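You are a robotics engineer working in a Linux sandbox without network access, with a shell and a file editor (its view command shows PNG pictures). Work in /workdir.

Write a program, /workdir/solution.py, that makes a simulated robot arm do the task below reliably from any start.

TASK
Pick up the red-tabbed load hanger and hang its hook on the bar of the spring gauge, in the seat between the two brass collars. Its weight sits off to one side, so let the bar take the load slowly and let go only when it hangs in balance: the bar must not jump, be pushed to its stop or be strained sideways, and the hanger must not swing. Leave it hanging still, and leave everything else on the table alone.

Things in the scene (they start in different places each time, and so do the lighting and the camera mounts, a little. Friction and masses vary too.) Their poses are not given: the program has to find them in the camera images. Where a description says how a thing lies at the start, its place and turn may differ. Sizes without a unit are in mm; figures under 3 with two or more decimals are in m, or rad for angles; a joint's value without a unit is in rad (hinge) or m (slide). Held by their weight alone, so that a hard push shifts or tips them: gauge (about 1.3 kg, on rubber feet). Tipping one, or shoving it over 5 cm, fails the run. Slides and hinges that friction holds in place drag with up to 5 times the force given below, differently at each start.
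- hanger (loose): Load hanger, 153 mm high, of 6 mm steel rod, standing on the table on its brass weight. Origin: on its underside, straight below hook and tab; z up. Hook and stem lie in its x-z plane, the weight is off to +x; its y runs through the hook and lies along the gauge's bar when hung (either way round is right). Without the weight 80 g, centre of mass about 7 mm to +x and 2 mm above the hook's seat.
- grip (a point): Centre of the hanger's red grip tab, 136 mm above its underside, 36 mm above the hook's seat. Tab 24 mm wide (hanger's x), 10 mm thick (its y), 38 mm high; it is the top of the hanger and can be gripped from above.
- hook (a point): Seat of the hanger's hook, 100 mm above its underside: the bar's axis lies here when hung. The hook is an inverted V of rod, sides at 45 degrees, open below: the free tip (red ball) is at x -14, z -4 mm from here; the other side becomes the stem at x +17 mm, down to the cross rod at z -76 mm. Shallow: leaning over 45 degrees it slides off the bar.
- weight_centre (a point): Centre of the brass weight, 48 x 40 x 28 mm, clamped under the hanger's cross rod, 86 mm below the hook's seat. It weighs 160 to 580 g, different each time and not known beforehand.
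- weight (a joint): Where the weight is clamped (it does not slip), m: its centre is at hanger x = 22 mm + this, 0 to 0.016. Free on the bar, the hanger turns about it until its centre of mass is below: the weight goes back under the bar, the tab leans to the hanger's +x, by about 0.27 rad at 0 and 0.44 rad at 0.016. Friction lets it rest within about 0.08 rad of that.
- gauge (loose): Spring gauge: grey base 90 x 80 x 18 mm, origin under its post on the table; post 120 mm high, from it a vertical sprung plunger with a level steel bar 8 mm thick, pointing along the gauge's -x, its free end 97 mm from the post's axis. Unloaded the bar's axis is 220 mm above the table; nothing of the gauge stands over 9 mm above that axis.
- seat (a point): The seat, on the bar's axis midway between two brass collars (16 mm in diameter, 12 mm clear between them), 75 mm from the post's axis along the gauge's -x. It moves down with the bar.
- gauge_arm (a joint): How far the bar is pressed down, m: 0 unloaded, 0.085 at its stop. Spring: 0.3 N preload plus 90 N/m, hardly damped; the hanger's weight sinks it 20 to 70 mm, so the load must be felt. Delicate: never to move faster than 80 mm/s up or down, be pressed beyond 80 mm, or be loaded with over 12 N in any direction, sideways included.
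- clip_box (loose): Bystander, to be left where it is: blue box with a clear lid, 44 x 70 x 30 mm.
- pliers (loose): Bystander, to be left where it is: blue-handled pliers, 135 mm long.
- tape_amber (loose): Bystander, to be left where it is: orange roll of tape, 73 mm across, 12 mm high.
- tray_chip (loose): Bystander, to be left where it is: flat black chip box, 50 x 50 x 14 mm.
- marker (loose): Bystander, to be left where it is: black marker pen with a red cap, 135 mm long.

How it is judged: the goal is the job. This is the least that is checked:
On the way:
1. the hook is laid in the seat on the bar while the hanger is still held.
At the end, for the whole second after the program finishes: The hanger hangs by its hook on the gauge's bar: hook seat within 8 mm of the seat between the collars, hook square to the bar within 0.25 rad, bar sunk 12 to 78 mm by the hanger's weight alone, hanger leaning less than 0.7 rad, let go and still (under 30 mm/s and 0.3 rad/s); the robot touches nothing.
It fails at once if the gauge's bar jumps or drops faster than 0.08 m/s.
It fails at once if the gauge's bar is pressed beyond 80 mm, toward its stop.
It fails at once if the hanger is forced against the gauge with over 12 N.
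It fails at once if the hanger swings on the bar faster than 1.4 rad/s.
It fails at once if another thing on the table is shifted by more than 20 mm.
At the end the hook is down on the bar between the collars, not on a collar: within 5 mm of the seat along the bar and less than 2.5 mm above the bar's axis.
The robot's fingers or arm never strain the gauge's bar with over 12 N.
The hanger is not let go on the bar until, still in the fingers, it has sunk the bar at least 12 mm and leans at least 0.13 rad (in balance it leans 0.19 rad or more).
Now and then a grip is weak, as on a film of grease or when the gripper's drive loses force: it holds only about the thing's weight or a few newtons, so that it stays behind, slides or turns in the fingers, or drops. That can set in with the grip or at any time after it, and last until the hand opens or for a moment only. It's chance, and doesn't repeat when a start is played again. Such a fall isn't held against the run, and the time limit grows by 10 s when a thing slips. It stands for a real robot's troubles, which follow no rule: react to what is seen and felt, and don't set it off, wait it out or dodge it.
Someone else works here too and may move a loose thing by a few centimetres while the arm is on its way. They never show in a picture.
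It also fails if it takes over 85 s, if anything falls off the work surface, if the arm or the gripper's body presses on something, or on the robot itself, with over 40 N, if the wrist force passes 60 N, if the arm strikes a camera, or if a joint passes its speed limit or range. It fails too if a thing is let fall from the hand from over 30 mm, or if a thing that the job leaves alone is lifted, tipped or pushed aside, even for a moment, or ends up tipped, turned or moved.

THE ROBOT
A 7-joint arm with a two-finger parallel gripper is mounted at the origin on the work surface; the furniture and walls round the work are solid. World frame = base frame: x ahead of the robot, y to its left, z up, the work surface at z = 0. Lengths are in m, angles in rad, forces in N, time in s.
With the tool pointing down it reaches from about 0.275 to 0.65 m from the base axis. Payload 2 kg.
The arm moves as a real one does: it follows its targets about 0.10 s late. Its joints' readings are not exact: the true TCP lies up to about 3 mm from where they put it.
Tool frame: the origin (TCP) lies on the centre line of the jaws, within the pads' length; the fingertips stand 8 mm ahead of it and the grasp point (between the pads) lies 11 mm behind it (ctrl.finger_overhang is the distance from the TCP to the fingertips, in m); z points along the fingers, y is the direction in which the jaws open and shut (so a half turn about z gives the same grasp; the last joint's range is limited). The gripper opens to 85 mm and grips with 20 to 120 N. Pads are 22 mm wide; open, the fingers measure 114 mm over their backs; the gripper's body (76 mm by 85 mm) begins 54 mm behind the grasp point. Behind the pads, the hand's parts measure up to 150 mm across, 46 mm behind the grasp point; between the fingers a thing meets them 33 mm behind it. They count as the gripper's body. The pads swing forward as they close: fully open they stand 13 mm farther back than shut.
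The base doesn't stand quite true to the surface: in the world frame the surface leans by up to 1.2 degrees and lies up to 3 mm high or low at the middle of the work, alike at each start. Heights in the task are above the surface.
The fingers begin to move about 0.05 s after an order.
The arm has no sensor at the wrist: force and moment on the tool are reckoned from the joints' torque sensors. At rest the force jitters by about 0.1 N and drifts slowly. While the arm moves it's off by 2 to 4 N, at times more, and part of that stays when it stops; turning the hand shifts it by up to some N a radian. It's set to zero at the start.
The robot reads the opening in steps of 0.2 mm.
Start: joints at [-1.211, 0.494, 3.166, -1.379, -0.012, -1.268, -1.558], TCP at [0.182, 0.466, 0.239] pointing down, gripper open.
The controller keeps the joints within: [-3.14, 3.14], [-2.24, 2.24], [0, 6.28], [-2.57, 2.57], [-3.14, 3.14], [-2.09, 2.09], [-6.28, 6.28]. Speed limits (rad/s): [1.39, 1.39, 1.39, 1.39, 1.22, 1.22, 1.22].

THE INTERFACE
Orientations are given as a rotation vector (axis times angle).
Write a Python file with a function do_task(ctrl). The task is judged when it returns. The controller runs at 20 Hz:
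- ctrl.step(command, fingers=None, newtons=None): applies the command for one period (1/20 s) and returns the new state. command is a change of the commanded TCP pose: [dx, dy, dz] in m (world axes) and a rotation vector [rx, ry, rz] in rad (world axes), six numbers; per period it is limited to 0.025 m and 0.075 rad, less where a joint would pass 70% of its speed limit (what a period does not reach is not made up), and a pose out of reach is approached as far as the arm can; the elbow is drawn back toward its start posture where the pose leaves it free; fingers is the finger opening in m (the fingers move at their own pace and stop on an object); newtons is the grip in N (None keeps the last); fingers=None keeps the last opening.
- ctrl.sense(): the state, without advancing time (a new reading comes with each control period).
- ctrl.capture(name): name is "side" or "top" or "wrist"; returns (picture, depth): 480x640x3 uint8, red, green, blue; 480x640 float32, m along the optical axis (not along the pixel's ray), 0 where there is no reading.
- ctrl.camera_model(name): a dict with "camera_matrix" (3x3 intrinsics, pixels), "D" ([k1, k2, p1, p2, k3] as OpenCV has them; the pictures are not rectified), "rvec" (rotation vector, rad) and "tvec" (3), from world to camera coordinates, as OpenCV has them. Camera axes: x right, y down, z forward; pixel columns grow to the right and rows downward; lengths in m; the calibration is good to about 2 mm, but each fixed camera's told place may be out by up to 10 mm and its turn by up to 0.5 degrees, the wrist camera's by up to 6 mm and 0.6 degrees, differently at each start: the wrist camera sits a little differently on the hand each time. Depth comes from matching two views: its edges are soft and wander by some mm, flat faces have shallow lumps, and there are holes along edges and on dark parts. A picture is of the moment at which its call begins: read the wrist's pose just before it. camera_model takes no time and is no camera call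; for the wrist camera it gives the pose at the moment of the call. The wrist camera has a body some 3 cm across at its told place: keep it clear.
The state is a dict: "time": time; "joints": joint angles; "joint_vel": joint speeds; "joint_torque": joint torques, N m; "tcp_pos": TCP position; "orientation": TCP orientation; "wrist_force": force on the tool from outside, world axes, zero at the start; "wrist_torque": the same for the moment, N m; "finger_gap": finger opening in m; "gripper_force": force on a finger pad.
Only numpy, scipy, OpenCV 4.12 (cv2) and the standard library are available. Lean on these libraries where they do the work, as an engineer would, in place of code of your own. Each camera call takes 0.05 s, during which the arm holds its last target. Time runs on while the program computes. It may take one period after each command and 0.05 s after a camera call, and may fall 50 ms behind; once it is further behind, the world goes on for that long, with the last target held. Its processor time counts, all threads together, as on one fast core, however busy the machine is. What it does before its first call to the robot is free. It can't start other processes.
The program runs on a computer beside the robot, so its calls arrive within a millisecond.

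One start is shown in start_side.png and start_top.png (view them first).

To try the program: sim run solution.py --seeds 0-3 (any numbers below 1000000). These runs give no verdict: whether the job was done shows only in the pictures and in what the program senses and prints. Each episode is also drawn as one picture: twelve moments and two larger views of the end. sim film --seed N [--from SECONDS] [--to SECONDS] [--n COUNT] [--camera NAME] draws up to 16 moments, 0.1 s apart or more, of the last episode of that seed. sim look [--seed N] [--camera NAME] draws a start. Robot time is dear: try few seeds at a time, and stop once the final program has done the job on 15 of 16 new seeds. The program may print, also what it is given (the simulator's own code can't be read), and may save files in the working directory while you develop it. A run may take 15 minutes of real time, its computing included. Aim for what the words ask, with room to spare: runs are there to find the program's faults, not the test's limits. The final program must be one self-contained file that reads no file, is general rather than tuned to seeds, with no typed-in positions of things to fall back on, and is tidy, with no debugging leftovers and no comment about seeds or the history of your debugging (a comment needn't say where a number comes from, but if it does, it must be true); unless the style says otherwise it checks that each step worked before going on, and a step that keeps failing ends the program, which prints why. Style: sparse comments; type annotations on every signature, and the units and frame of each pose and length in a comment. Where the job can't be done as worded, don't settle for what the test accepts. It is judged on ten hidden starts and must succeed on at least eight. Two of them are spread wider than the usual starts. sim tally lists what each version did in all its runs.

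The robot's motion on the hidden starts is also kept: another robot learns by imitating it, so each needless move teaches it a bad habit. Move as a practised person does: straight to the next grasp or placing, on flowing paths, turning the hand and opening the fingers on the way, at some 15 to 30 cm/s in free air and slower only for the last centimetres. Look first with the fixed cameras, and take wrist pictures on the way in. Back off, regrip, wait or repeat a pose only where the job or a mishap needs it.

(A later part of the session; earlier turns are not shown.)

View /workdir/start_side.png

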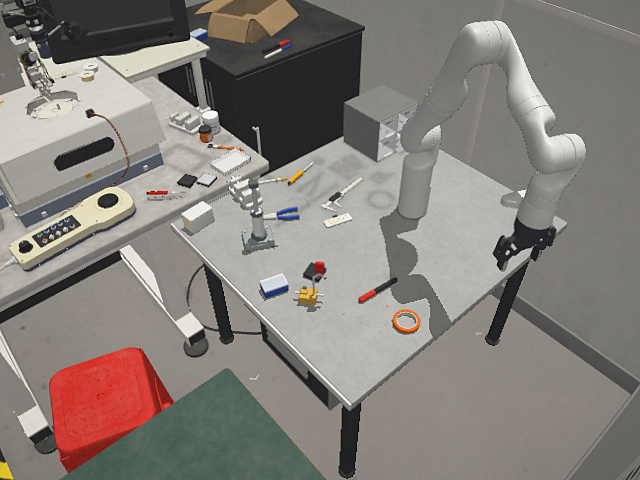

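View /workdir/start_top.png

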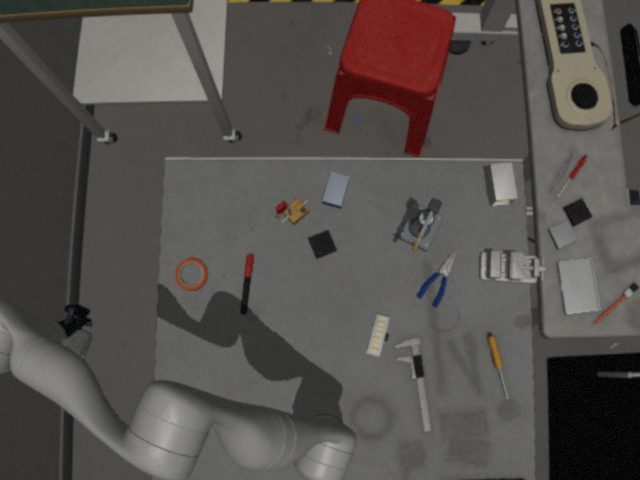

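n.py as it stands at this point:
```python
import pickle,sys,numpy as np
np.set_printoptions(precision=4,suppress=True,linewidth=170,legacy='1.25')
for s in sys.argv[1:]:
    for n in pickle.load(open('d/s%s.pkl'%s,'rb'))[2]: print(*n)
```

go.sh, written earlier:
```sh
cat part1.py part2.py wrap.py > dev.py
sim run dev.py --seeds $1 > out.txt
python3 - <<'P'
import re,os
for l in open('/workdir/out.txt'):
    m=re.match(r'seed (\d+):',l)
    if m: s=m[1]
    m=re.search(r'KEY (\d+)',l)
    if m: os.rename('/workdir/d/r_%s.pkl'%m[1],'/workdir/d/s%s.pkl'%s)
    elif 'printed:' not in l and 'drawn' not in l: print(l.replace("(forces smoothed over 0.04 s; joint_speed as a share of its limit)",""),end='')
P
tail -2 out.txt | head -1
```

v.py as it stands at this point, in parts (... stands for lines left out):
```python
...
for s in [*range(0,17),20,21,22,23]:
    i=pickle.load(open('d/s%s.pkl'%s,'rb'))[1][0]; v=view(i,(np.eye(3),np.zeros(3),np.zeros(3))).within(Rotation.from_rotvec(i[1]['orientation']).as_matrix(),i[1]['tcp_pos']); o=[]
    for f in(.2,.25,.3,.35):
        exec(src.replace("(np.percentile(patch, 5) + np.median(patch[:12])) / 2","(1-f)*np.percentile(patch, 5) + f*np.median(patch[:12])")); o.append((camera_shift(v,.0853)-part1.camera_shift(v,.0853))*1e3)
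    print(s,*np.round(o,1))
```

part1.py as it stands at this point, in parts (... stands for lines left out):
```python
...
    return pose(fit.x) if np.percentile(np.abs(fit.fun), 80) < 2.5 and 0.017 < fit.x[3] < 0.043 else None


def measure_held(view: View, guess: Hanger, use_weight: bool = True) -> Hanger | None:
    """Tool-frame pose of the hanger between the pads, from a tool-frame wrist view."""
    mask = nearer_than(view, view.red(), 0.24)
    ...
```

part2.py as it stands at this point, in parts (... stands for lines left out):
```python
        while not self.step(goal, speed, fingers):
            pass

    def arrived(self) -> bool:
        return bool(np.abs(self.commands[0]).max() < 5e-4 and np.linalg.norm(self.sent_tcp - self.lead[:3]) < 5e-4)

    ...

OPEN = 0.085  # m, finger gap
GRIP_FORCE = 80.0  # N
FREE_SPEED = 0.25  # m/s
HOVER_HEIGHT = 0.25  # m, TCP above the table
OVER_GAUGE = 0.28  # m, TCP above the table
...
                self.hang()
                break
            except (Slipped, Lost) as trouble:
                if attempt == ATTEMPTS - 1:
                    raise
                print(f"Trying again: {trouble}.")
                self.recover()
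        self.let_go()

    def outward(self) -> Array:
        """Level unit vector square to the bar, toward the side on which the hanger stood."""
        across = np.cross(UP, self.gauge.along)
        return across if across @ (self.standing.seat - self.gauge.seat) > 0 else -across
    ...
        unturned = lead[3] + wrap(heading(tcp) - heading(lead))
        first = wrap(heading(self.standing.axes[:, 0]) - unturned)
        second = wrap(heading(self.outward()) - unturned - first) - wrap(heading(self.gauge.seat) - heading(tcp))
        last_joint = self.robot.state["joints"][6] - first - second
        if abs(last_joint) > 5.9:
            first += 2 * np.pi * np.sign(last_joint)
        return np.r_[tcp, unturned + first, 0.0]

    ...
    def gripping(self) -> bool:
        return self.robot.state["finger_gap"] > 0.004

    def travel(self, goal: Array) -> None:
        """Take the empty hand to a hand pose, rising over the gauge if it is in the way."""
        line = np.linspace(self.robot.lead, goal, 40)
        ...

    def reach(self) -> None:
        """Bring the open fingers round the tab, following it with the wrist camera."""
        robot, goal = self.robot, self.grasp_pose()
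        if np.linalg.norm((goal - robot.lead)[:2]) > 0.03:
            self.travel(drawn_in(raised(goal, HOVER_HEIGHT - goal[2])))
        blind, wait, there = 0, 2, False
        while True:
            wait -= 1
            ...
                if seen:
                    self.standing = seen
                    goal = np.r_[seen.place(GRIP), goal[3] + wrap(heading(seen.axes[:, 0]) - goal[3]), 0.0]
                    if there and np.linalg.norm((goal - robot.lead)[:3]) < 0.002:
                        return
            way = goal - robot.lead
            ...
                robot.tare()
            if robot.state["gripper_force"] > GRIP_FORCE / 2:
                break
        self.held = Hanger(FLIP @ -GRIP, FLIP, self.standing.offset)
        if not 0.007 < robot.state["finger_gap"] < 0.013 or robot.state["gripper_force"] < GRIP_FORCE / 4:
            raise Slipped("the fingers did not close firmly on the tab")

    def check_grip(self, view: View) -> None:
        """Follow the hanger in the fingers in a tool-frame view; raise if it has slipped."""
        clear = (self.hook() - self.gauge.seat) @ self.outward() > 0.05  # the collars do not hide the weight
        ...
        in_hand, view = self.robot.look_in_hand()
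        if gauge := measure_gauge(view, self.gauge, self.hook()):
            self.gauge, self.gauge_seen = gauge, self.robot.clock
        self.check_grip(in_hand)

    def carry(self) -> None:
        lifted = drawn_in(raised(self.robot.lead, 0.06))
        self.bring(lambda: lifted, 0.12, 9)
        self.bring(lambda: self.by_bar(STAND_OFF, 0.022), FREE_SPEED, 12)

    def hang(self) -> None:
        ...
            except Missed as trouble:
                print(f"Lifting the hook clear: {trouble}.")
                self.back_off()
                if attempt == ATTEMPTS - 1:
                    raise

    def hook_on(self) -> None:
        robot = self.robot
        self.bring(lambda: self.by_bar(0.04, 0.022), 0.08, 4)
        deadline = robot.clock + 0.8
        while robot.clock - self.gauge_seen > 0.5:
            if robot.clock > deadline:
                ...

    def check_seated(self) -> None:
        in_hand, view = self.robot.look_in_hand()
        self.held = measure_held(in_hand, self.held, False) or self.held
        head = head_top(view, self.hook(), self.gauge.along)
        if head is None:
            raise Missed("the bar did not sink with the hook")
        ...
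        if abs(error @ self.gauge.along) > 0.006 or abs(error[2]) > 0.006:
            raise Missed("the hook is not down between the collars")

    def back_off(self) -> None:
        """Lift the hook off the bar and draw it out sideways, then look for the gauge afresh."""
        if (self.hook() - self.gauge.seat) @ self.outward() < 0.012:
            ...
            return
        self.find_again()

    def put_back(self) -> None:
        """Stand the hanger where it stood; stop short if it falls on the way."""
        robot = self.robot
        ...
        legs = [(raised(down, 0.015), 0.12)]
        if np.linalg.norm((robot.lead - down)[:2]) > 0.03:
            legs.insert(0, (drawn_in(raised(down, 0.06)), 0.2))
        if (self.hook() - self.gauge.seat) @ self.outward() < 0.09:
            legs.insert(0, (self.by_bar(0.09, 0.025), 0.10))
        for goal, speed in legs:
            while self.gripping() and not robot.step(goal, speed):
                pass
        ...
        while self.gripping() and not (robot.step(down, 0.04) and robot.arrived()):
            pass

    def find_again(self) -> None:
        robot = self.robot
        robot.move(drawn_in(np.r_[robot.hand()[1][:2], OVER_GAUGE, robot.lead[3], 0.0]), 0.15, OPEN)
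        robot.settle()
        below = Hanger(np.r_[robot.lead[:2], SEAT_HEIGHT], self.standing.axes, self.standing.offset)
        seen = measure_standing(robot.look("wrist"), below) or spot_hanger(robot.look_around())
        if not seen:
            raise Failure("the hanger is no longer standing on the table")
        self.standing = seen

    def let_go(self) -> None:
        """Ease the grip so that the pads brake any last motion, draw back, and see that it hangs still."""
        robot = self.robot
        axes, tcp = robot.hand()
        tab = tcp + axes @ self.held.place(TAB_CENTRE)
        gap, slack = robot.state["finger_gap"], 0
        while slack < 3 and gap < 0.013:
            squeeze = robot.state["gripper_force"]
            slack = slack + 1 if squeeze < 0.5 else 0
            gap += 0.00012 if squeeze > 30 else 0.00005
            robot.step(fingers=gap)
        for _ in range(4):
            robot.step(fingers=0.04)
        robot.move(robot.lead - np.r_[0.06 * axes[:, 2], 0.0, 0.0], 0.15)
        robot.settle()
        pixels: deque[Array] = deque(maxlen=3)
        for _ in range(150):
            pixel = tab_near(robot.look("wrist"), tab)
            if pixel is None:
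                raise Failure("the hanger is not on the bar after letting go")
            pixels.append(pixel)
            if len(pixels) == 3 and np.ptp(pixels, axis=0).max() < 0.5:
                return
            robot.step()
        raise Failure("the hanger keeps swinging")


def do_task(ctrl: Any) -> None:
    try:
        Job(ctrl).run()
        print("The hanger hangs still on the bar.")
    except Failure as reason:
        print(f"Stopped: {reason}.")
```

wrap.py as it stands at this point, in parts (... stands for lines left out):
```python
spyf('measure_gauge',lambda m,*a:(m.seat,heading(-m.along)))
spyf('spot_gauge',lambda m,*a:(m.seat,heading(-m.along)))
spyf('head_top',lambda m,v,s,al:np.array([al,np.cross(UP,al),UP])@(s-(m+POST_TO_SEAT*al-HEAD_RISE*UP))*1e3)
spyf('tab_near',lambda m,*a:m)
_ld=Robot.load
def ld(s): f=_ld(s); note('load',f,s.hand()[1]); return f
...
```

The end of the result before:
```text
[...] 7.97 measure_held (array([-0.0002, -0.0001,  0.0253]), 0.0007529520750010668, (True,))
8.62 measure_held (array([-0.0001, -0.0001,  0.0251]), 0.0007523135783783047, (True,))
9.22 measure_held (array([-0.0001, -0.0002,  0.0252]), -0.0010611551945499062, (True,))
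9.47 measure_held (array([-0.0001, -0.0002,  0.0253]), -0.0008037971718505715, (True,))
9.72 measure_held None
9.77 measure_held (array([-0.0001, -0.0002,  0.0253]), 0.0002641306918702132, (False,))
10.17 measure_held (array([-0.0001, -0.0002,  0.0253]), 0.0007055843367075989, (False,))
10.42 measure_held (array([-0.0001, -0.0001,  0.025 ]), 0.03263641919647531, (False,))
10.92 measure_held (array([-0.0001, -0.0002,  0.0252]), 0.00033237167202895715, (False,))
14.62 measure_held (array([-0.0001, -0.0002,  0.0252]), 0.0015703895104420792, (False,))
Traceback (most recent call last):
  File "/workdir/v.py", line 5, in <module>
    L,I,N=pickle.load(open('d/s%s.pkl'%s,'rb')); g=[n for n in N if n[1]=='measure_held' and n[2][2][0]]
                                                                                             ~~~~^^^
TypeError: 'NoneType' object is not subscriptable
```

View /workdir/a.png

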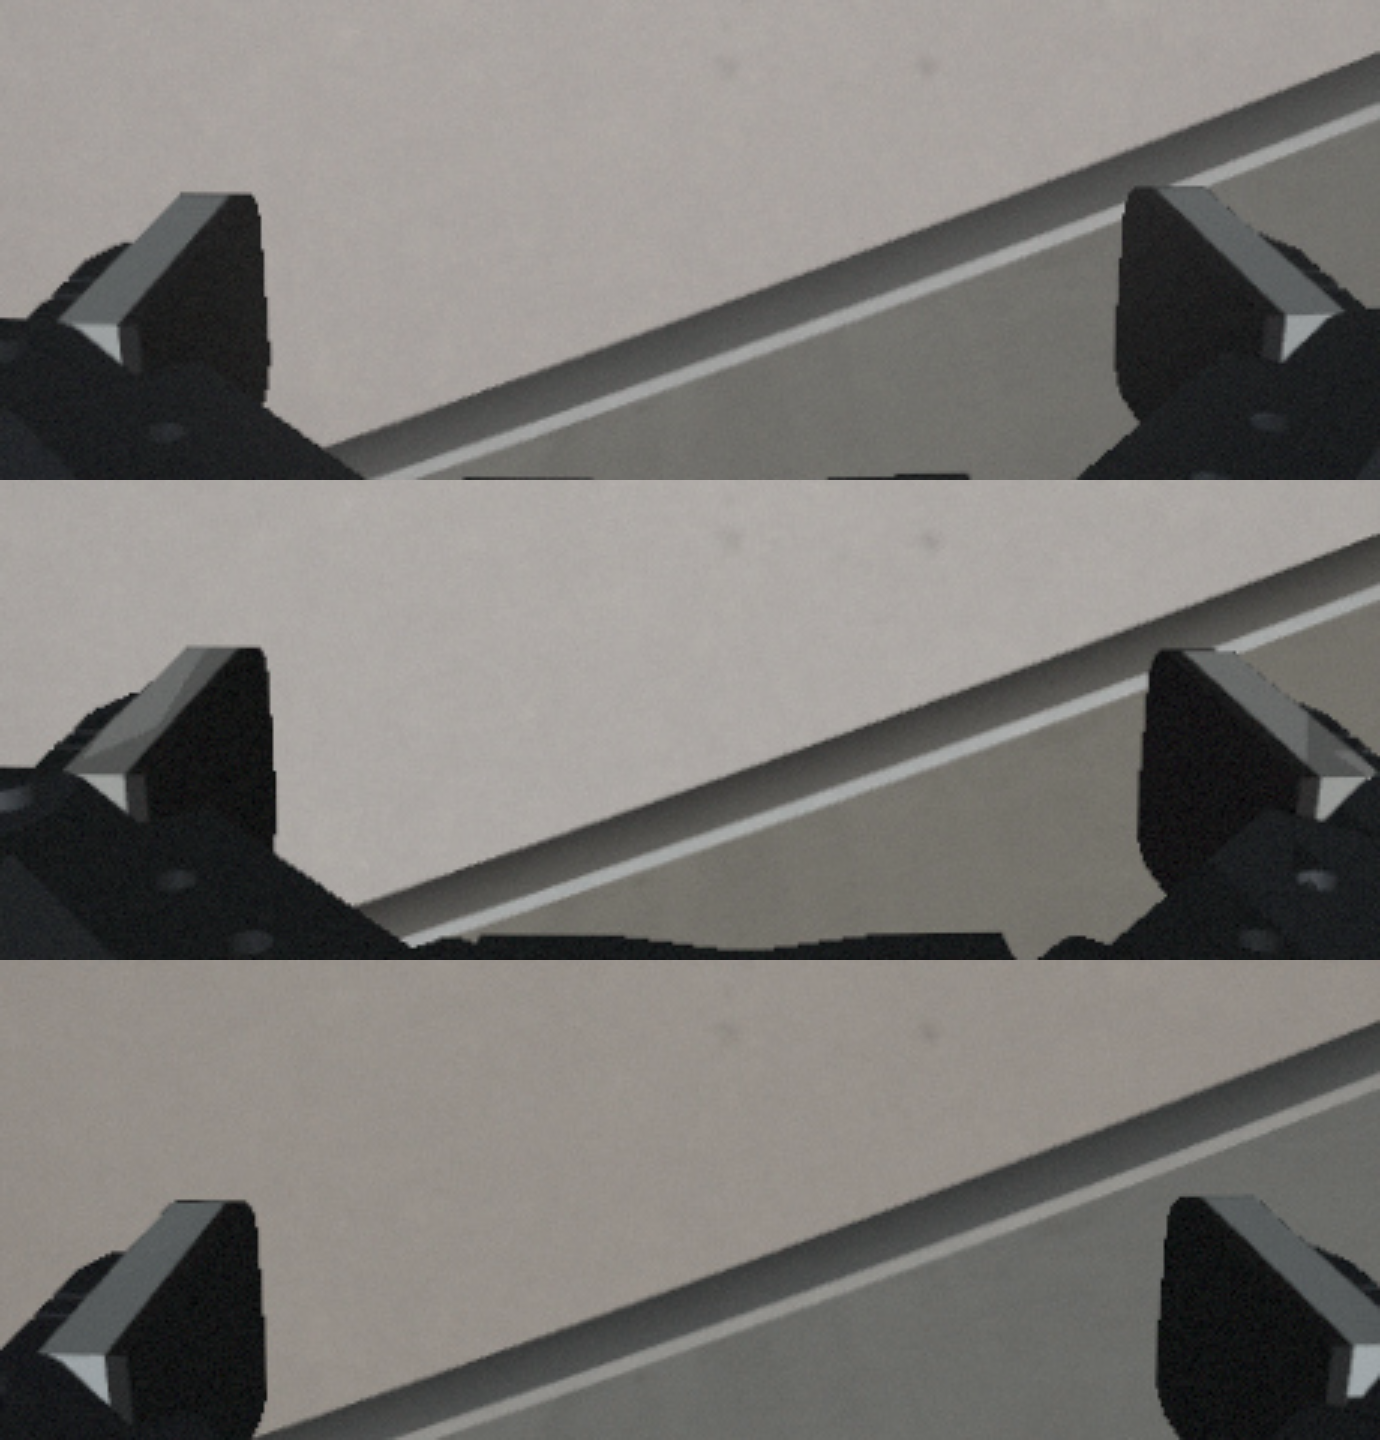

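```bash
cd /workdir; sed -i '3,7d' v.py; python3 v.py; python3 - <<'E'
s=open('part1.py').read()
s=s.replace("(np.percentile(patch, 5) + np.median(patch[:12])) / 2","0.75 * np.percentile(patch, 5) + 0.25 * np.median(patch[:12])")
s=s.replace('''def measure_held(''','''def measure_fallen(view: View) -> tuple[Array, Array] | None:
    """Tab centre (m, table frame) of a hanger on its side, and the level unit vector from there to its foot."""
    weights = [at for _, at in located_blobs(view, view.brass(), 400) if 0.02 < at[2] < 0.08]
    for blob, at in located_blobs(view, view.red(), 400):
        if not 0.0 < at[2] < 0.06:
            continue
        corners = cv2.boxPoints(cv2.minAreaRect(view.at_height(blob, at[2])[:, :2].astype(np.float32)))
        short, long = sorted(np.diff(corners[:3], axis=0), key=np.linalg.norm)
        if not (0.020 < np.linalg.norm(short) < 0.029 and 0.030 < np.linalg.norm(long) < 0.043):
            continue
        footward = np.r_[long / np.linalg.norm(long), 0.0]
        for weight in weights:
            reach = (weight - at) @ footward
            if 0.10 < abs(reach) and np.linalg.norm(weight - at) < 0.15:
                return np.r_[corners.mean(axis=0), at[2] - TAB_SIZE[1] / 2], np.sign(reach) * footward
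    return None


def measure_held(''')
open('part1.py','w').write(s)

s=open('part2.py').read()
def rep(a,b):
    global s
    assert a in s,a
    s=s.replace(a,b)
def cut(a,b,n):
    global s
    s=s[:s.index(a)]+n+s[s.index(b):]
rep('''[6] - first - second
        if abs(last_joint) > 5.9:
            first += 2''','''[6] + first + second
        if abs(last_joint) > 5.5:
            first -= 2''')
rep('''                break
        self.held = Hanger(FLIP @ -GRIP, FLIP, self.standing.offset)''','''                break
        robot.step(fingers=0.0)
        self.held = Hanger(FLIP @ -GRIP, FLIP, self.standing.offset)''')
cut("    def check_grip","    def bring",'''    def follow_held(self, view: View) -> bool:
        """Update the hanger's pose in the fingers from a tool-frame view; False if it does not show."""
        clear = (self.hook() - self.gauge.seat) @ self.outward() > 0.06  # the collars do not hide the weight
        seen = measure_held(view, self.held, clear) or measure_held(self.robot.look_in_hand()[0], self.held, False)
        if seen and (clear or np.linalg.norm(seen.seat - self.held.seat) > 0.0015):
            self.held = seen
        return seen is not None

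''')
rep('''        self.check_grip(in_hand)
''','''        if not self.follow_held(in_hand):
            raise Slipped("the hanger does not show between the pads")
        if np.linalg.norm(self.held.place(GRIP)) > 0.010 or not -0.10 < pitch_in_hand(self.held) < 0.15:
            raise Slipped("the hanger moved too far in the fingers")
''')
rep("FREE_SPEED, 12)","FREE_SPEED, 15)")
rep('''        self.held = measure_held(in_hand, self.held, False) or self.held
        head =''','''        self.follow_held(in_hand)
        if abs(self.robot.lead[4] + pitch_in_hand(self.held) - balance_lean(self.held.offset)) > 0.08:
            raise Missed("the hanger has turned out of balance")
        head =''')
cut("    def back_off","    def put_back",'''    def draw_out(self) -> None:
        """Lift the hook off the bar and draw it out sideways, as far as it has gone in."""
        robot = self.robot
        out = (robot.lead - self.by_bar(0.0, 0.0))[:3] @ self.outward()
        for leg_out, up, speed in ((0.001, 0.003, SINK_SPEED), (0.007, 0.022, 0.04), (0.09, 0.022, 0.10)):
            if out < leg_out + 0.005:
                robot.move(self.by_bar(leg_out, up), speed)

    def back_off(self) -> None:
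        """Stand off from the bar and look for the gauge afresh."""
        self.draw_out()
        self.robot.settle()
        gauge = measure_gauge(self.robot.look("wrist"), self.gauge, self.hook())
        self.gauge = gauge or spot_gauge(self.robot.look_around(), self.robot.hand()[1]) or self.gauge

    def recover(self) -> None:
        """Get the hanger standing free on the table, with the open hand above it."""
        if self.gripping():
            self.put_back()
        if self.gripping():
            self.robot.open_fingers(OPEN)
        else:
            self.find_again()

''')
rep('''                if attempt == ATTEMPTS - 1:
                    raise

''','''                if attempt == ATTEMPTS - 1:
                    raise
            except Slipped:
                if self.gripping():
                    self.draw_out()
                raise

''')
rep('''        if (self.hook() - self.gauge.seat) @ self.outward() < 0.09:
            legs.insert(0, (self.by_bar(0.09, 0.025), 0.10))
''','')
rep('''    def arrived(''','''    def open_fingers(self, gap: float) -> None:
        """Open to this gap (m) and wait for it."""
        while self.state["finger_gap"] < gap - 0.005:
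            self.step(fingers=gap)

    def pinch(self, gap: float, squeeze: float) -> None:
        """Ease the fingers from this gap (m) until the pads press with about this force (N)."""
        for _ in range(50):
            self.step(fingers=gap)
            if abs(self.state["finger_gap"] - gap) < 0.0005:
                excess = self.state["gripper_force"] - squeeze
                if abs(excess) < 2.0:
                    return
                gap += np.clip(1e-5 * excess, -0.0002, 0.0002)
        raise Lost("the fingers did not find the tab")

    def arrived(''')
rep('''    def travel(''','''    def check_room(self, pose: Array) -> None:
        """Refuse a hand pose, reached from above, at which the hand or its camera would meet the gauge."""
        bar = self.gauge.seat + np.outer(np.linspace(-0.09, 0.025, 12), self.gauge.along)
        x, y, _ = ((bar - pose[:3]) @ hand_axes(pose)).T
        camera_side = -0.09 if pose[2] < 0.115 else -0.055
        if np.any((camera_side < x) & (x < 0.055) & (np.abs(y) < 0.09)):
            raise Failure("the hanger is too near the gauge to be gripped")

    def travel(''')
rep('''        robot, goal = self.robot, self.grasp_pose()
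        if np.linalg.norm((goal - robot.lead)[:2]) > 0.03:
''','''        robot, goal = self.robot, self.grasp_pose()
        self.check_room(goal)
        if robot.lead[2] > goal[2] + OVER_TAB:
''')
rep('''                    if there and np''','''                    self.check_room(goal)
                    if there and np''')
cut("    def find_again","    def let_go",'''    def find_again(self) -> None:
        """Look down on the dropped hanger, and stand it up if it has fallen over."""
        robot = self.robot
        for _ in range(ATTEMPTS):
            robot.move(drawn_in(np.r_[robot.hand()[1][:2], OVER_GAUGE, robot.lead[3], 0.0]), 0.15, OPEN)
            robot.settle()
            view = robot.look("wrist")
            below = Hanger(np.r_[robot.lead[:2], SEAT_HEIGHT], self.standing.axes, self.standing.offset)
            if seen := measure_standing(view, below):
                self.standing = seen
                return
            if fallen := measure_fallen(view):
                try:
                    self.stand_up(*fallen)
                except Lost as trouble:
                    print(f"Trying again: {trouble}.")
                continue
            weights = [at for other in (view, *robot.look_around()) for _, at in located_blobs(other, other.brass(), 120)
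                       if 0.015 < at[2] < 0.08 and in_reach(at)]
            if not weights:
                break
            weight = min(weights, key=lambda at: np.linalg.norm(at - below.seat))
            turn = np.pi / 2 * np.sign(-robot.state["joints"][6]) * (np.linalg.norm((weight - below.seat)[:2]) < 0.05)
            robot.move(drawn_in(np.r_[weight[:2], OVER_GAUGE, robot.lead[3] + turn, 0.0]), FREE_SPEED)
            robot.settle()
        raise Failure("the dropped hanger does not lie where or as it can be picked up")

    def stand_up(self, tab: Array, footward: Array) -> None:
        """Lift a fallen hanger by its tab's edges, lightly so that it swings upright, and stand it where it stood.

        tab is in m, table frame; footward is the level unit vector toward the hanger's foot.
        """
        robot = self.robot
        yaw = robot.lead[3] + wrap(2 * (heading(footward) - robot.lead[3])) / 2
        goal = np.r_[tab + 0.005 * UP, yaw, 0.0]
        self.check_room(goal)
        self.travel(drawn_in(raised(goal, HOVER_HEIGHT - goal[2])))
        robot.move(raised(goal, 0.03), 0.2, 0.04)
        robot.move(goal, 0.05)
        robot.settle()
        robot.pinch(TAB_SIZE[0] + 0.001, PIVOT_SQUEEZE)
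        length = SEAT_HEIGHT + TAB_CENTRE[2]
        top = goal + np.r_[length * (footward + UP), 0.0, 0.0]
        try:
            self.check_room(top)
        except Failure:
            top[:2] = goal[:2]
        for angle in np.linspace(0.0, np.pi / 2, 8)[1:]:
            robot.move(goal + (top - goal) * np.r_[[1 - np.cos(angle)] * 2, np.sin(angle), 0.0, 0.0], 0.10)
        robot.move(raised(top, 0.045), 0.08)
        if robot.state["gripper_force"] < PIVOT_SQUEEZE / 4:
            raise Lost("the fallen hanger slid from the fingers")
        down = np.r_[self.standing.place(TAB_CENTRE), yaw, 0.0]
        robot.move(drawn_in(raised(down, 0.05)), 0.12, 0.0)
        robot.move(raised(down, 0.015), 0.06)
        while not robot.step(down, 0.01) and robot.load()[2] < 0.0 or robot.hand()[1][2] > down[2] + 0.013:
            pass
        robot.pinch(robot.state["finger_gap"], 0.0)
        robot.open_fingers(OPEN)

''')
rep("FREE_SPEED = 0.25","PIVOT_SQUEEZE = 12.0  # N\nFREE_SPEED = 0.25")
open('part2.py','w').write(s)
s=open('wrap.py').read()
s=s.replace("spyf('tab_near'","spyf('measure_fallen',lambda m,*a:m)\nspyf('tab_near'")
open('wrap.py','w').write(s)
E
bash go.sh 22-22 "(1.5,.3,.011)"; bash go.sh 24-25 "(1.3,.3,.011)"
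```

```text
[(4.73, 12), (5.48, 46)]
[(7.22, 12), (9.78, 30)]
0 [0.  0.  0.1] [0.  0.  0.1] [0.  0.  0.1] [0.  0.  0.1]
1 [0.2 0.1 0.4] [0.1 0.1 0.2] [0. 0. 0.] [0. 0. 0.]
2 [0.  0.1 0.6] [0.  0.1 0.6] [0.  0.1 0.6] [-0.1 -0.   0. ]
3 [0.  0.2 0.5] [0.  0.2 0.5] [0.  0.2 0.5] [0.  0.2 0.5]
4 [ -7.9  -2.8 -11.1] [ -7.9  -2.8 -11.1] [ -7.9  -2.8 -11.1] [ -7.9  -2.8 -11.1]
5 [-5.2 -1.6 -5.3] [-5.3 -1.6 -5.5] [-5.3 -1.5 -5.7] [-5.4 -1.5 -5.8]
6 [-0.1  0.   0. ] [-0.1  0.   0. ] [-0.1  0.   0. ] [0.  0.  0.1]
7 [-0.1  0.1  0.2] [-0.1  0.1  0.2] [0.1 0.1 0.2] [0.1 0.1 0.2]
8 [-0.1  0.   0. ] [0.  0.  0.1] [0.  0.  0.1] [0.  0.  0.1]
9 [-0.3 -0.   0. ] [-0.3 -0.   0. ] [-0.3 -0.   0. ] [-0.3 -0.   0. ]
10 [0.3 0.  1. ] [0.3 0.  1. ] [0.3 0.  1. ] [0.3 0.  1. ]
11 [-0.1  0.1  0.5] [-0.1  0.1  0.5] [-0.   0.1  0.4] [-0.1 -0.   0. ]
12 [0.  0.1 0.5] [-0.   0.2  0.4] [-0.   0.2  0.4] [-0.   0.2  0.4]
13 [-0.1  0.   0.1] [-0.1  0.   0.1] [-0.1  0.   0.1] [-0.1  0.   0.1]
14 [0.  0.1 0.5] [0.  0.1 0.5] [0.1 0.1 0.3] [0.  0.  0.1]
15 [0.  0.1 0.4] [0.  0.1 0.4] [0.2 0.2 0.5] [0. 0. 0.]
16 [0.1 0.1 0.6] [0.1 0.1 0.6] [0.1 0.1 0.6] [0.1 0.1 0.6]
20 [-0.1  0.   0. ] [-0.1  0.   0. ] [-0.1  0.   0. ] [-0.1  0.   0. ]
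21 [ 0.  -0.   0.1] [ 0.  -0.   0.1] [0.  0.  0.1] [0.  0.  0.1]
22 [-0.1  0.   0.2] [-0.1  0.   0.2] [-0.1  0.   0.2] [-0.1  0.   0.2]
23 [0.1 0.  0.2] [0. 0. 0.] [0. 0. 0.] [0. 0. 0.]
seed 22: ran (40.22 s, 0.47 s of it while the program computed)
  peaks : {'wrist_N': 7.48, 'joint_speed': 0.6}
    Trying again: the hanger left the fingers.
    The hanger hangs still on the bar.
1 run
seed 22 drawn, picture: /workdir/pics/film_40_22.png
seed 24: ran (24.74 s, 0.39 s of it while the program computed)
  peaks : {'wrist_N': 6.6, 'joint_speed': 0.59}; upsets: ['hanger was moved 35 mm at 3.5 s']
    Trying again: the hanger left the fingers.
    The hanger hangs still on the bar.
seed 25: ran (41.46 s, 0.41 s of it while the program computed)
  peaks : {'wrist_N': 19.12, 'joint_speed': 0.63}
    Trying again: the hanger left the fingers.
    The hanger hangs still on the bar.
2 run
seed 25 drawn, picture: /workdir/pics/film_42_25.png
```

View /workdir/pics/film_42_25.png

```bash
cd /workdir; python3 sm.py 22 25; python3 n.py 22 25 | grep -E "fallen"; python3 - <<'E'
import pickle,numpy as np
L,I,N=pickle.load(open('/workdir/d/s25.pkl','rb'))
for l in L:
    if l['wrist_force'][2]>7: print(round(l['time'],2),l['wrist_force'].round(),l['tcp_pos'].round(3),l['finger_gap'])
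E
sed -n '/^class Job/,$p' part2.py
```

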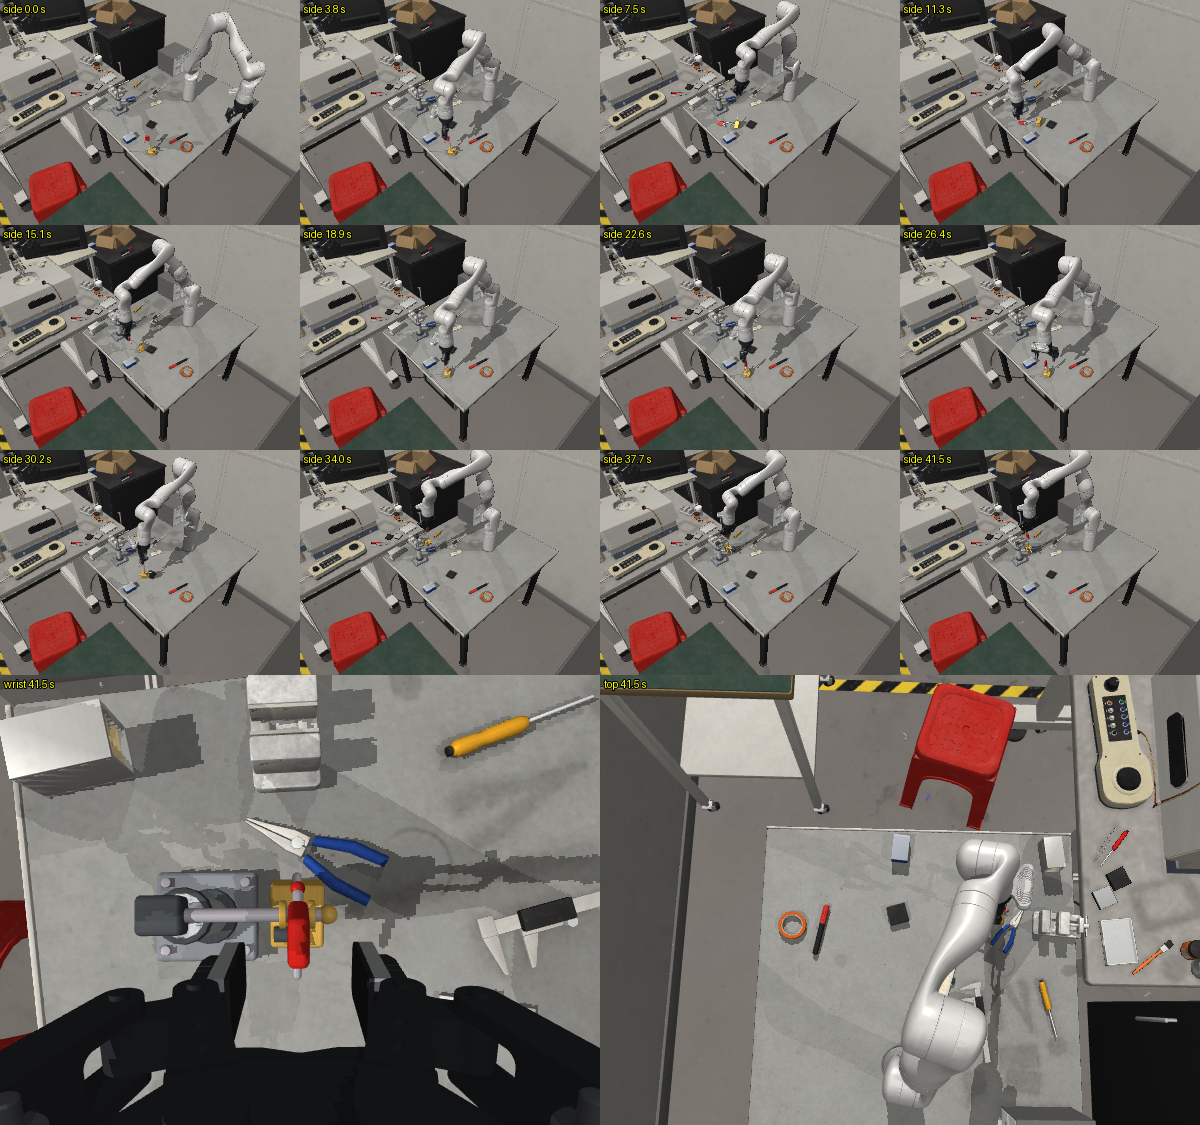

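```text
22 coarse 5 0.00 7 -0.09 st 13/14 g 5 W -5.0 lat 1.2 n 71 head [-1.46 -0.96 -1.01] sink 52.2 lean 0.35 zero [-0.04 -0.03 -0.03] T 38.58 tabpx [-0.04 -0.91] 5 1.03
23 ERR IndexError('list index out of range')
24 coarse 32 0.00 6 -0.00 st 14/14 g 4 W -5.0 lat 0.6 n 59 head [-1.43 -4.   -0.73] sink 56.9 lean 0.38 zero [-0.04 -0.01 -0.03] T 23.17 tabpx [-0.66 -0.72] 5 1.03
25 coarse 12 0.02 13 -0.04 st 14/15 g 4 W -5.6 lat 3.4 n 85 head [-1.75  0.58 -1.44] sink 60.0 lean 0.27 zero [-0.02  0.   -0.02] T 39.87 tabpx [-1.05 -0.97] 4 1.21
8.43 measure_fallen (array([0.3649, 0.0789, 0.0053]), array([ 0.8855, -0.4647,  0.    ]))
8.72 measure_fallen (array([ 0.5292, -0.1368,  0.0085]), array([-0.5227,  0.8525, -0.    ]))
19.07 [-2.  1.  7.] [0.554 0.164 0.15 ] 0.019448
19.12 [-2.  1.  8.] [0.554 0.164 0.15 ] 0.019448
19.17 [-2.  2.  8.] [0.554 0.164 0.15 ] 0.019448
19.22 [-2.  1. 10.] [0.554 0.164 0.15 ] 0.019448
19.27 [-3.  1. 10.] [0.554 0.164 0.15 ] 0.019448
19.32 [-2.  1. 11.] [0.555 0.164 0.15 ] 0.019448
19.37 [-1.  1. 10.] [0.555 0.164 0.149] 0.019448
19.42 [-3.  1. 11.] [0.555 0.164 0.149] 0.019448
19.47 [-3.  1. 11.] [0.555 0.164 0.149] 0.019448
19.52 [-2.  2. 12.] [0.555 0.165 0.149] 0.019448
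19.57 [-2.  2. 12.] [0.555 0.165 0.149] 0.019448
19.62 [-3.  2. 13.] [0.555 0.165 0.149] 0.019448
19.67 [-3.  3. 14.] [0.556 0.165 0.149] 0.019448
19.72 [-3.  3. 14.] [0.556 0.165 0.149] 0.019448
19.77 [-4.  4. 15.] [0.556 0.165 0.149] 0.019448
19.82 [-3.  5. 16.] [0.556 0.165 0.149] 0.019448
19.87 [-4.  5. 17.] [0.556 0.165 0.148] 0.019448
19.92 [-3.  4. 18.] [0.556 0.165 0.148] 0.019448
19.97 [-4.  3. 17.] [0.556 0.166 0.148] 0.019448
20.02 [-4.  2. 18.] [0.557 0.166 0.148] 0.019448
20.07 [-2.  2. 18.] [0.557 0.166 0.148] 0.020111
20.12 [-2.  2. 20.] [0.557 0.166 0.148] 0.020332
20.17 [-3.  1. 20.] [0.557 0.166 0.148] 0.020553000000000002
20.22 [-2.  2. 20.] [0.557 0.166 0.148] 0.020774
20.27 [-2.  1. 20.] [0.557 0.166 0.148] 0.020774
20.32 [-2.  1. 20.] [0.557 0.166 0.148] 0.020995
20.37 [-3.  2. 20.] [0.557 0.166 0.148] 0.021216
20.42 [-3.  1. 20.] [0.557 0.166 0.148] 0.021437
20.47 [-3.  2. 20.] [0.557 0.166 0.148] 0.021658
20.52 [-3.  2. 20.] [0.557 0.166 0.148] 0.021879
20.57 [-2.  2. 20.] [0.557 0.166 0.148] 0.0221
20.62 [-3.  2. 20.] [0.557 0.166 0.148] 0.0221
20.67 [-2.  2. 20.] [0.557 0.166 0.148] 0.022321
20.72 [-2.  1. 20.] [0.557 0.166 0.148] 0.022542
20.77 [-3.  1. 20.] [0.557 0.166 0.148] 0.022763000000000002
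20.82 [-3.  1. 20.] [0.557 0.166 0.147] 0.022984
20.87 [-2.  1. 19.] [0.557 0.166 0.147] 0.023205
20.92 [-3.  1. 18.] [0.557 0.166 0.147] 0.023205
20.97 [-2.  1. 18.] [0.557 0.166 0.147] 0.023426
21.02 [-2.  2. 18.] [0.557 0.166 0.147] 0.023647
21.07 [-1.  2. 18.] [0.557 0.166 0.147] 0.023647
21.12 [-3.  3. 15.] [0.557 0.166 0.147] 0.023868
21.17 [-2.  2. 11.] [0.557 0.166 0.146] 0.023868
21.22 [-0.  2.  9.] [0.556 0.166 0.145] 0.023868
21.27 [-0.  2.  7.] [0.556 0.165 0.144] 0.023868
21.32 [-1.  2.  7.] [0.555 0.165 0.143] 0.023868
class Job:
    def __init__(self, ctrl: Any) -> None:
        self.robot = robot = Robot(ctrl)
        views = robot.first_views
        for _ in range(ATTEMPTS):
            hanger, gauge = spot_hanger(views), spot_gauge(views, robot.hand()[1])
            if hanger and gauge:
                break
            views = robot.look_around()
        else:
            raise Failure(f"the fixed cameras do not show the {'gauge' if hanger else 'hanger'}")
        self.standing, self.gauge = hanger, gauge
        self.held = Hanger(FLIP @ -GRIP, FLIP, hanger.offset)
        self.gauge_seen = -np.inf  # s, when the wrist camera last measured it

    def run(self) -> None:
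        for attempt in range(ATTEMPTS):
            try:
                self.reach()
                self.grasp()
                self.carry()
                self.hang()
                break
            except (Slipped, Lost) as trouble:
                if attempt == ATTEMPTS - 1:
                    raise
                print(f"Trying again: {trouble}.")
                self.recover()
        self.let_go()

    def outward(self) -> Array:
        """Level unit vector square to the bar, toward the side on which the hanger stood."""
        across = np.cross(UP, self.gauge.along)
        return across if across @ (self.standing.seat - self.gauge.seat) > 0 else -across

    def grasp_pose(self) -> Array:
        """Hand pose on the tab, with the hook's open side toward the wrist camera and the least turning overall."""
        lead, tcp = self.robot.lead, self.standing.place(GRIP)
        unturned = lead[3] + wrap(heading(tcp) - heading(lead))
        first = wrap(heading(self.standing.axes[:, 0]) - unturned)
        second = wrap(heading(self.outward()) - unturned - first) - wrap(heading(self.gauge.seat) - heading(tcp))
        last_joint = self.robot.state["joints"][6] + first + second
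        if abs(last_joint) > 5.5:
            first -= 2 * np.pi * np.sign(last_joint)
        return np.r_[tcp, unturned + first, 0.0]

    def holding_pose(self, seat: Array, yaw: float, lean: float) -> Array:
        """Hand pose that gives the held hanger this seat (m, table frame), heading and lean."""
        now = self.robot.lead[3]
        pose = np.r_[seat, now + wrap(yaw - now), lean - pitch_in_hand(self.held)]
        pose[:3] -= hand_axes(pose) @ self.held.seat
        return pose

    def by_bar(self, out: float, up: float) -> Array:
        """Hand pose with the hanger at its balance lean and its hook this far (m) beside and above the seat."""
        seat = self.gauge.seat + out * self.outward() + up * UP
        return self.holding_pose(seat, heading(self.outward()), balance_lean(self.held.offset))

    def hook(self) -> Array:
        """The held hook's seat, m, table frame."""
        axes, tcp = self.robot.hand()
        return tcp + axes @ self.held.seat

    def gripping(self) -> bool:
        return self.robot.state["finger_gap"] > 0.004

    def check_room(self, pose: Array) -> None:
        """Refuse a hand pose, reached from above, at which the hand or its camera would meet the gauge."""
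        bar = self.gauge.seat + np.outer(np.linspace(-0.09, 0.025, 12), self.gauge.along)
        x, y, _ = ((bar - pose[:3]) @ hand_axes(pose)).T
        camera_side = -0.09 if pose[2] < 0.115 else -0.055
        if np.any((camera_side < x) & (x < 0.055) & (np.abs(y) < 0.09)):
            raise Failure("the hanger is too near the gauge to be gripped")

    def travel(self, goal: Array) -> None:
        """Take the empty hand to a hand pose, rising over the gauge if it is in the way."""
        line = np.linspace(self.robot.lead, goal, 40)
        middle = self.gauge.seat - 0.03 * self.gauge.along
        near = line[np.linalg.norm(line[:, :2] - middle[:2], axis=1) < 0.17]
        for pose in [*near[:1], *near[-1:]]:
            self.robot.move(drawn_in(raised(pose, max(0.0, OVER_GAUGE - pose[2]))), FREE_SPEED, OPEN)
        self.robot.move(goal, FREE_SPEED, OPEN)

    def reach(self) -> None:
        """Bring the open fingers round the tab, following it with the wrist camera."""
        robot, goal = self.robot, self.grasp_pose()
        self.check_room(goal)
        if robot.lead[2] > goal[2] + OVER_TAB:
            self.travel(drawn_in(raised(goal, HOVER_HEIGHT - goal[2])))
        blind, wait, there = 0, 2, False
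        while True:
            wait -= 1
            if wait == 0 or there:
                wait, seen = 5, measure_standing(robot.look("wrist"), self.standing)
                blind = 0 if seen else blind + 1
                if blind > 4:
                    raise Lost("the wrist camera does not show the hanger standing")
                if seen:
                    self.standing = seen
                    goal = np.r_[seen.place(GRIP), goal[3] + wrap(heading(seen.axes[:, 0]) - goal[3]), 0.0]
                    self.check_room(goal)
                    if there and np.linalg.norm((goal - robot.lead)[:3]) < 0.002:
                        return
            way = goal - robot.lead
            aligned = np.linalg.norm(way[:2]) < 0.008 and abs(way[3]) < 0.2
            if way[2] < -OVER_TAB - 0.002 or (blind and way[2] < 0.002 - OVER_TAB):
                target, speed = raised(goal, OVER_TAB), 0.15
            elif aligned:
                target, speed = goal, 0.08
            elif way[2] > 0.002 - OVER_TAB:
                target, speed = raised(robot.lead, way[2] + OVER_TAB), 0.15
            else:
                target, speed = raised(goal, OVER_TAB), 0.10
            there = robot.step(target, speed, OPEN) and target is goal and robot.arrived()

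    def grasp(self) -> None:
        robot = self.robot
        for period in range(40):
            robot.step(fingers=max(0.0, OPEN - 0.0042 * (period + 1)), newtons=GRIP_FORCE)
            if period == 15:  # at rest by now, and the pads are not yet on the tab
                robot.tare()
            if robot.state["gripper_force"] > GRIP_FORCE / 2:
                break
        robot.step(fingers=0.0)
        self.held = Hanger(FLIP @ -GRIP, FLIP, self.standing.offset)
        if not 0.007 < robot.state["finger_gap"] < 0.013 or robot.state["gripper_force"] < GRIP_FORCE / 4:
            raise Slipped("the fingers did not close firmly on the tab")

    def follow_held(self, view: View) -> bool:
        """Update the hanger's pose in the fingers from a tool-frame view; False if it does not show."""
        clear = (self.hook() - self.gauge.seat) @ self.outward() > 0.06  # the collars do not hide the weight
        seen = measure_held(view, self.held, clear) or measure_held(self.robot.look_in_hand()[0], self.held, False)
        if seen and (clear or np.linalg.norm(seen.seat - self.held.seat) > 0.0015):
            self.held = seen
        return seen is not None

    def bring(self, goal: Callable[[], Array], speed: float, every: int) -> None:
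        """Move the hanger toward a hand pose at this speed (m/s), looking every so many periods."""
        robot, periods = self.robot, 0
        while not robot.step(goal(), speed):
            if not self.gripping():
                raise Lost("the hanger left the fingers")
            periods += 1
            if periods % every == 0:
                self.watch()

    def watch(self) -> None:
        in_hand, view = self.robot.look_in_hand()
        if gauge := measure_gauge(view, self.gauge, self.hook()):
            self.gauge, self.gauge_seen = gauge, self.robot.clock
        if not self.follow_held(in_hand):
            raise Slipped("the hanger does not show between the pads")
        if np.linalg.norm(self.held.place(GRIP)) > 0.010 or not -0.10 < pitch_in_hand(self.held) < 0.15:
            raise Slipped("the hanger moved too far in the fingers")

    def carry(self) -> None:
        lifted = drawn_in(raised(self.robot.lead, 0.06))
        self.bring(lambda: lifted, 0.12, 9)
        self.bring(lambda: self.by_bar(STAND_OFF, 0.022), FREE_SPEED, 15)

    def hang(self) -> None:
        """Lay the hook in the seat and lower it until the bar carries the hanger."""
        for attempt in range(ATTEMPTS):
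            try:
                self.hook_on()
                self.hand_over_load()
                return
            except Missed as trouble:
                print(f"Lifting the hook clear: {trouble}.")
                self.back_off()
                if attempt == ATTEMPTS - 1:
                    raise
            except Slipped:
                if self.gripping():
                    self.draw_out()
                raise

    def hook_on(self) -> None:
        robot = self.robot
        self.bring(lambda: self.by_bar(0.04, 0.022), 0.08, 4)
        deadline = robot.clock + 0.8
        while robot.clock - self.gauge_seen > 0.5:
            if robot.clock > deadline:
                raise Missed("the wrist camera does not show the collars")
            self.watch()
            robot.step()
        self.bring(lambda: self.by_bar(0.007, 0.021), 0.05, 4)
        self.bring(lambda: self.by_bar(0.001, 0.003), 0.035, 5)
        robot.move(self.by_bar(0.0, -0.003), 0.015)

    def hand_over_load(self) -> None:
        """Sink with the bar, yielding sideways, until the hand feels nothing."""
        robot = self.robot
        start = self.by_bar(0.0, 0.0)
        level = np.array([self.outward()[:2], self.gauge.along[:2]])
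        play = np.array([0.005, 0.002])  # m across and along the bar
        heights: deque[float] = deque(maxlen=5)  # m, estimates of the TCP's height in balance
        rest = 0
        for _ in range(160):
            if not self.gripping():
                return
            force = robot.load()
            if np.linalg.norm(force[:2]) > 4.0:
                raise Missed("the hanger pushes the bar sideways")
            if SPRING * (start[2] - robot.hand()[1][2]) - force[2] > 8.0:
                raise Missed("the bar is not taking the load")
            if rest > BRAKING_PERIODS:
                if abs(force[2]) > 0.1:
                    heights.clear()
                    rest = 0
                elif np.linalg.norm(force[:2]) < 0.3 or rest > 2 * BRAKING_PERIODS:
                    return self.check_seated()
            if rest == 0:  # braking upsets the reading, so the aim stays fixed until the hand is at rest
                felt_at = robot.hand()[1][2] - robot.commands[1][2] * LOAD_DELAY / PERIOD
                heights.append(felt_at + force[2] / SPRING)
            aim = np.clip(np.mean(heights), start[2] - DEEPEST_SINK, start[2] - 0.003)
            yielded = robot.sent_tcp[:2] + 0.0005 * force[:2] - start[:2]
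            stride = np.clip(aim - robot.lead[2], -SINK_SPEED * PERIOD, SINK_SPEED * PERIOD)
            rest = rest + 1 if abs(stride) < SINK_SPEED * PERIOD else 0
            robot.step(np.r_[start[:2] + np.clip(level @ yielded, -play, play) @ level, robot.lead[2] + stride, start[3:]])
        raise Missed("the hanger does not come to balance")

    def check_seated(self) -> None:
        in_hand, view = self.robot.look_in_hand()
        self.follow_held(in_hand)
        if abs(self.robot.lead[4] + pitch_in_hand(self.held) - balance_lean(self.held.offset)) > 0.08:
            raise Missed("the hanger has turned out of balance")
        head = head_top(view, self.hook(), self.gauge.along)
        if head is None:
            raise Missed("the bar did not sink with the hook")
        error = self.hook() - (head + POST_TO_SEAT * self.gauge.along - HEAD_RISE * UP)
        if abs(error @ self.gauge.along) > 0.006 or abs(error[2]) > 0.006:
            raise Missed("the hook is not down between the collars")

    def draw_out(self) -> None:
        """Lift the hook off the bar and draw it out sideways, as far as it has gone in."""
        robot = self.robot
        out = (robot.lead - self.by_bar(0.0, 0.0))[:3] @ self.outward()
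        for leg_out, up, speed in ((0.001, 0.003, SINK_SPEED), (0.007, 0.022, 0.04), (0.09, 0.022, 0.10)):
            if out < leg_out + 0.005:
                robot.move(self.by_bar(leg_out, up), speed)

    def back_off(self) -> None:
        """Stand off from the bar and look for the gauge afresh."""
        self.draw_out()
        self.robot.settle()
        gauge = measure_gauge(self.robot.look("wrist"), self.gauge, self.hook())
        self.gauge = gauge or spot_gauge(self.robot.look_around(), self.robot.hand()[1]) or self.gauge

    def recover(self) -> None:
        """Get the hanger standing free on the table, with the open hand above it."""
        if self.gripping():
            self.put_back()
        if self.gripping():
            self.robot.open_fingers(OPEN)
        else:
            self.find_again()

    def put_back(self) -> None:
        """Stand the hanger where it stood; stop short if it falls on the way."""
        robot = self.robot
        down = self.holding_pose(self.standing.seat, heading(self.standing.axes[:, 0]), 0.0)
        legs = [(raised(down, 0.015), 0.12)]
        if np.linalg.norm((robot.lead - down)[:2]) > 0.03:
            legs.insert(0, (drawn_in(raised(down, 0.06)), 0.2))
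        for goal, speed in legs:
            while self.gripping() and not robot.step(goal, speed):
                pass
        self.held = measure_held(robot.look_in_hand()[0], self.held) or self.held
        down = self.holding_pose(self.standing.seat, heading(self.standing.axes[:, 0]), 0.0)
        while self.gripping() and not (robot.step(down, 0.04) and robot.arrived()):
            pass

    def find_again(self) -> None:
        """Look down on the dropped hanger, and stand it up if it has fallen over."""
        robot = self.robot
        for _ in range(ATTEMPTS):
            robot.move(drawn_in(np.r_[robot.hand()[1][:2], OVER_GAUGE, robot.lead[3], 0.0]), 0.15, OPEN)
            robot.settle()
            view = robot.look("wrist")
            below = Hanger(np.r_[robot.lead[:2], SEAT_HEIGHT], self.standing.axes, self.standing.offset)
            if seen := measure_standing(view, below):
                self.standing = seen
                return
            if fallen := measure_fallen(view):
                try:
                    self.stand_up(*fallen)
                except Lost as trouble:
                    print(f"Trying again: {trouble}.")
                continue
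            weights = [at for other in (view, *robot.look_around()) for _, at in located_blobs(other, other.brass(), 120)
                       if 0.015 < at[2] < 0.08 and in_reach(at)]
            if not weights:
                break
            weight = min(weights, key=lambda at: np.linalg.norm(at - below.seat))
            turn = np.pi / 2 * np.sign(-robot.state["joints"][6]) * (np.linalg.norm((weight - below.seat)[:2]) < 0.05)
            robot.move(drawn_in(np.r_[weight[:2], OVER_GAUGE, robot.lead[3] + turn, 0.0]), FREE_SPEED)
            robot.settle()
        raise Failure("the dropped hanger does not lie where or as it can be picked up")

    def stand_up(self, tab: Array, footward: Array) -> None:
        """Lift a fallen hanger by its tab's edges, lightly so that it swings upright, and stand it where it stood.

        tab is in m, table frame; footward is the level unit vector toward the hanger's foot.
        """
        robot = self.robot
        yaw = robot.lead[3] + wrap(2 * (heading(footward) - robot.lead[3])) / 2
        goal = np.r_[tab + 0.005 * UP, yaw, 0.0]
        self.check_room(goal)
        self.travel(drawn_in(raised(goal, HOVER_HEIGHT - goal[2])))
        robot.move(raised(goal, 0.03), 0.2, 0.04)
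        robot.move(goal, 0.05)
        robot.settle()
        robot.pinch(TAB_SIZE[0] + 0.001, PIVOT_SQUEEZE)
        length = SEAT_HEIGHT + TAB_CENTRE[2]
        top = goal + np.r_[length * (footward + UP), 0.0, 0.0]
        try:
            self.check_room(top)
        except Failure:
            top[:2] = goal[:2]
        for angle in np.linspace(0.0, np.pi / 2, 8)[1:]:
            robot.move(goal + (top - goal) * np.r_[[1 - np.cos(angle)] * 2, np.sin(angle), 0.0, 0.0], 0.10)
        robot.move(raised(top, 0.045), 0.08)
        if robot.state["gripper_force"] < PIVOT_SQUEEZE / 4:
            raise Lost("the fallen hanger slid from the fingers")
        down = np.r_[self.standing.place(TAB_CENTRE), yaw, 0.0]
        robot.move(drawn_in(raised(down, 0.05)), 0.12, 0.0)
        robot.move(raised(down, 0.015), 0.06)
        while not robot.step(down, 0.01) and robot.load()[2] < 0.0 or robot.hand()[1][2] > down[2] + 0.013:
            pass
        robot.pinch(robot.state["finger_gap"], 0.0)
        robot.open_fingers(OPEN)

    def let_go(self) -> None:
        """Ease the grip so that the pads brake any last motion, draw back, and see that it hangs still."""
        robot = self.robot
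        axes, tcp = robot.hand()
        tab = tcp + axes @ self.held.place(TAB_CENTRE)
        gap, slack = robot.state["finger_gap"], 0
        while slack < 3 and gap < 0.013:
            squeeze = robot.state["gripper_force"]
            slack = slack + 1 if squeeze < 0.5 else 0
            gap += 0.00012 if squeeze > 30 else 0.00005
            robot.step(fingers=gap)
        for _ in range(4):
            robot.step(fingers=0.04)
        robot.move(robot.lead - np.r_[0.06 * axes[:, 2], 0.0, 0.0], 0.15)
        robot.settle()
        pixels: deque[Array] = deque(maxlen=3)
        for _ in range(150):
            pixel = tab_near(robot.look("wrist"), tab)
            if pixel is None:
                raise Failure("the hanger is not on the bar after letting go")
            pixels.append(pixel)
            if len(pixels) == 3 and np.ptp(pixels, axis=0).max() < 0.5:
                return
            robot.step()
        raise Failure("the hanger keeps swinging")


def do_task(ctrl: Any) -> None:
    try:
        Job(ctrl).run()
        print("The hanger hangs still on the bar.")
    except Failure as reason:
        print(f"Stopped: {reason}.")
```

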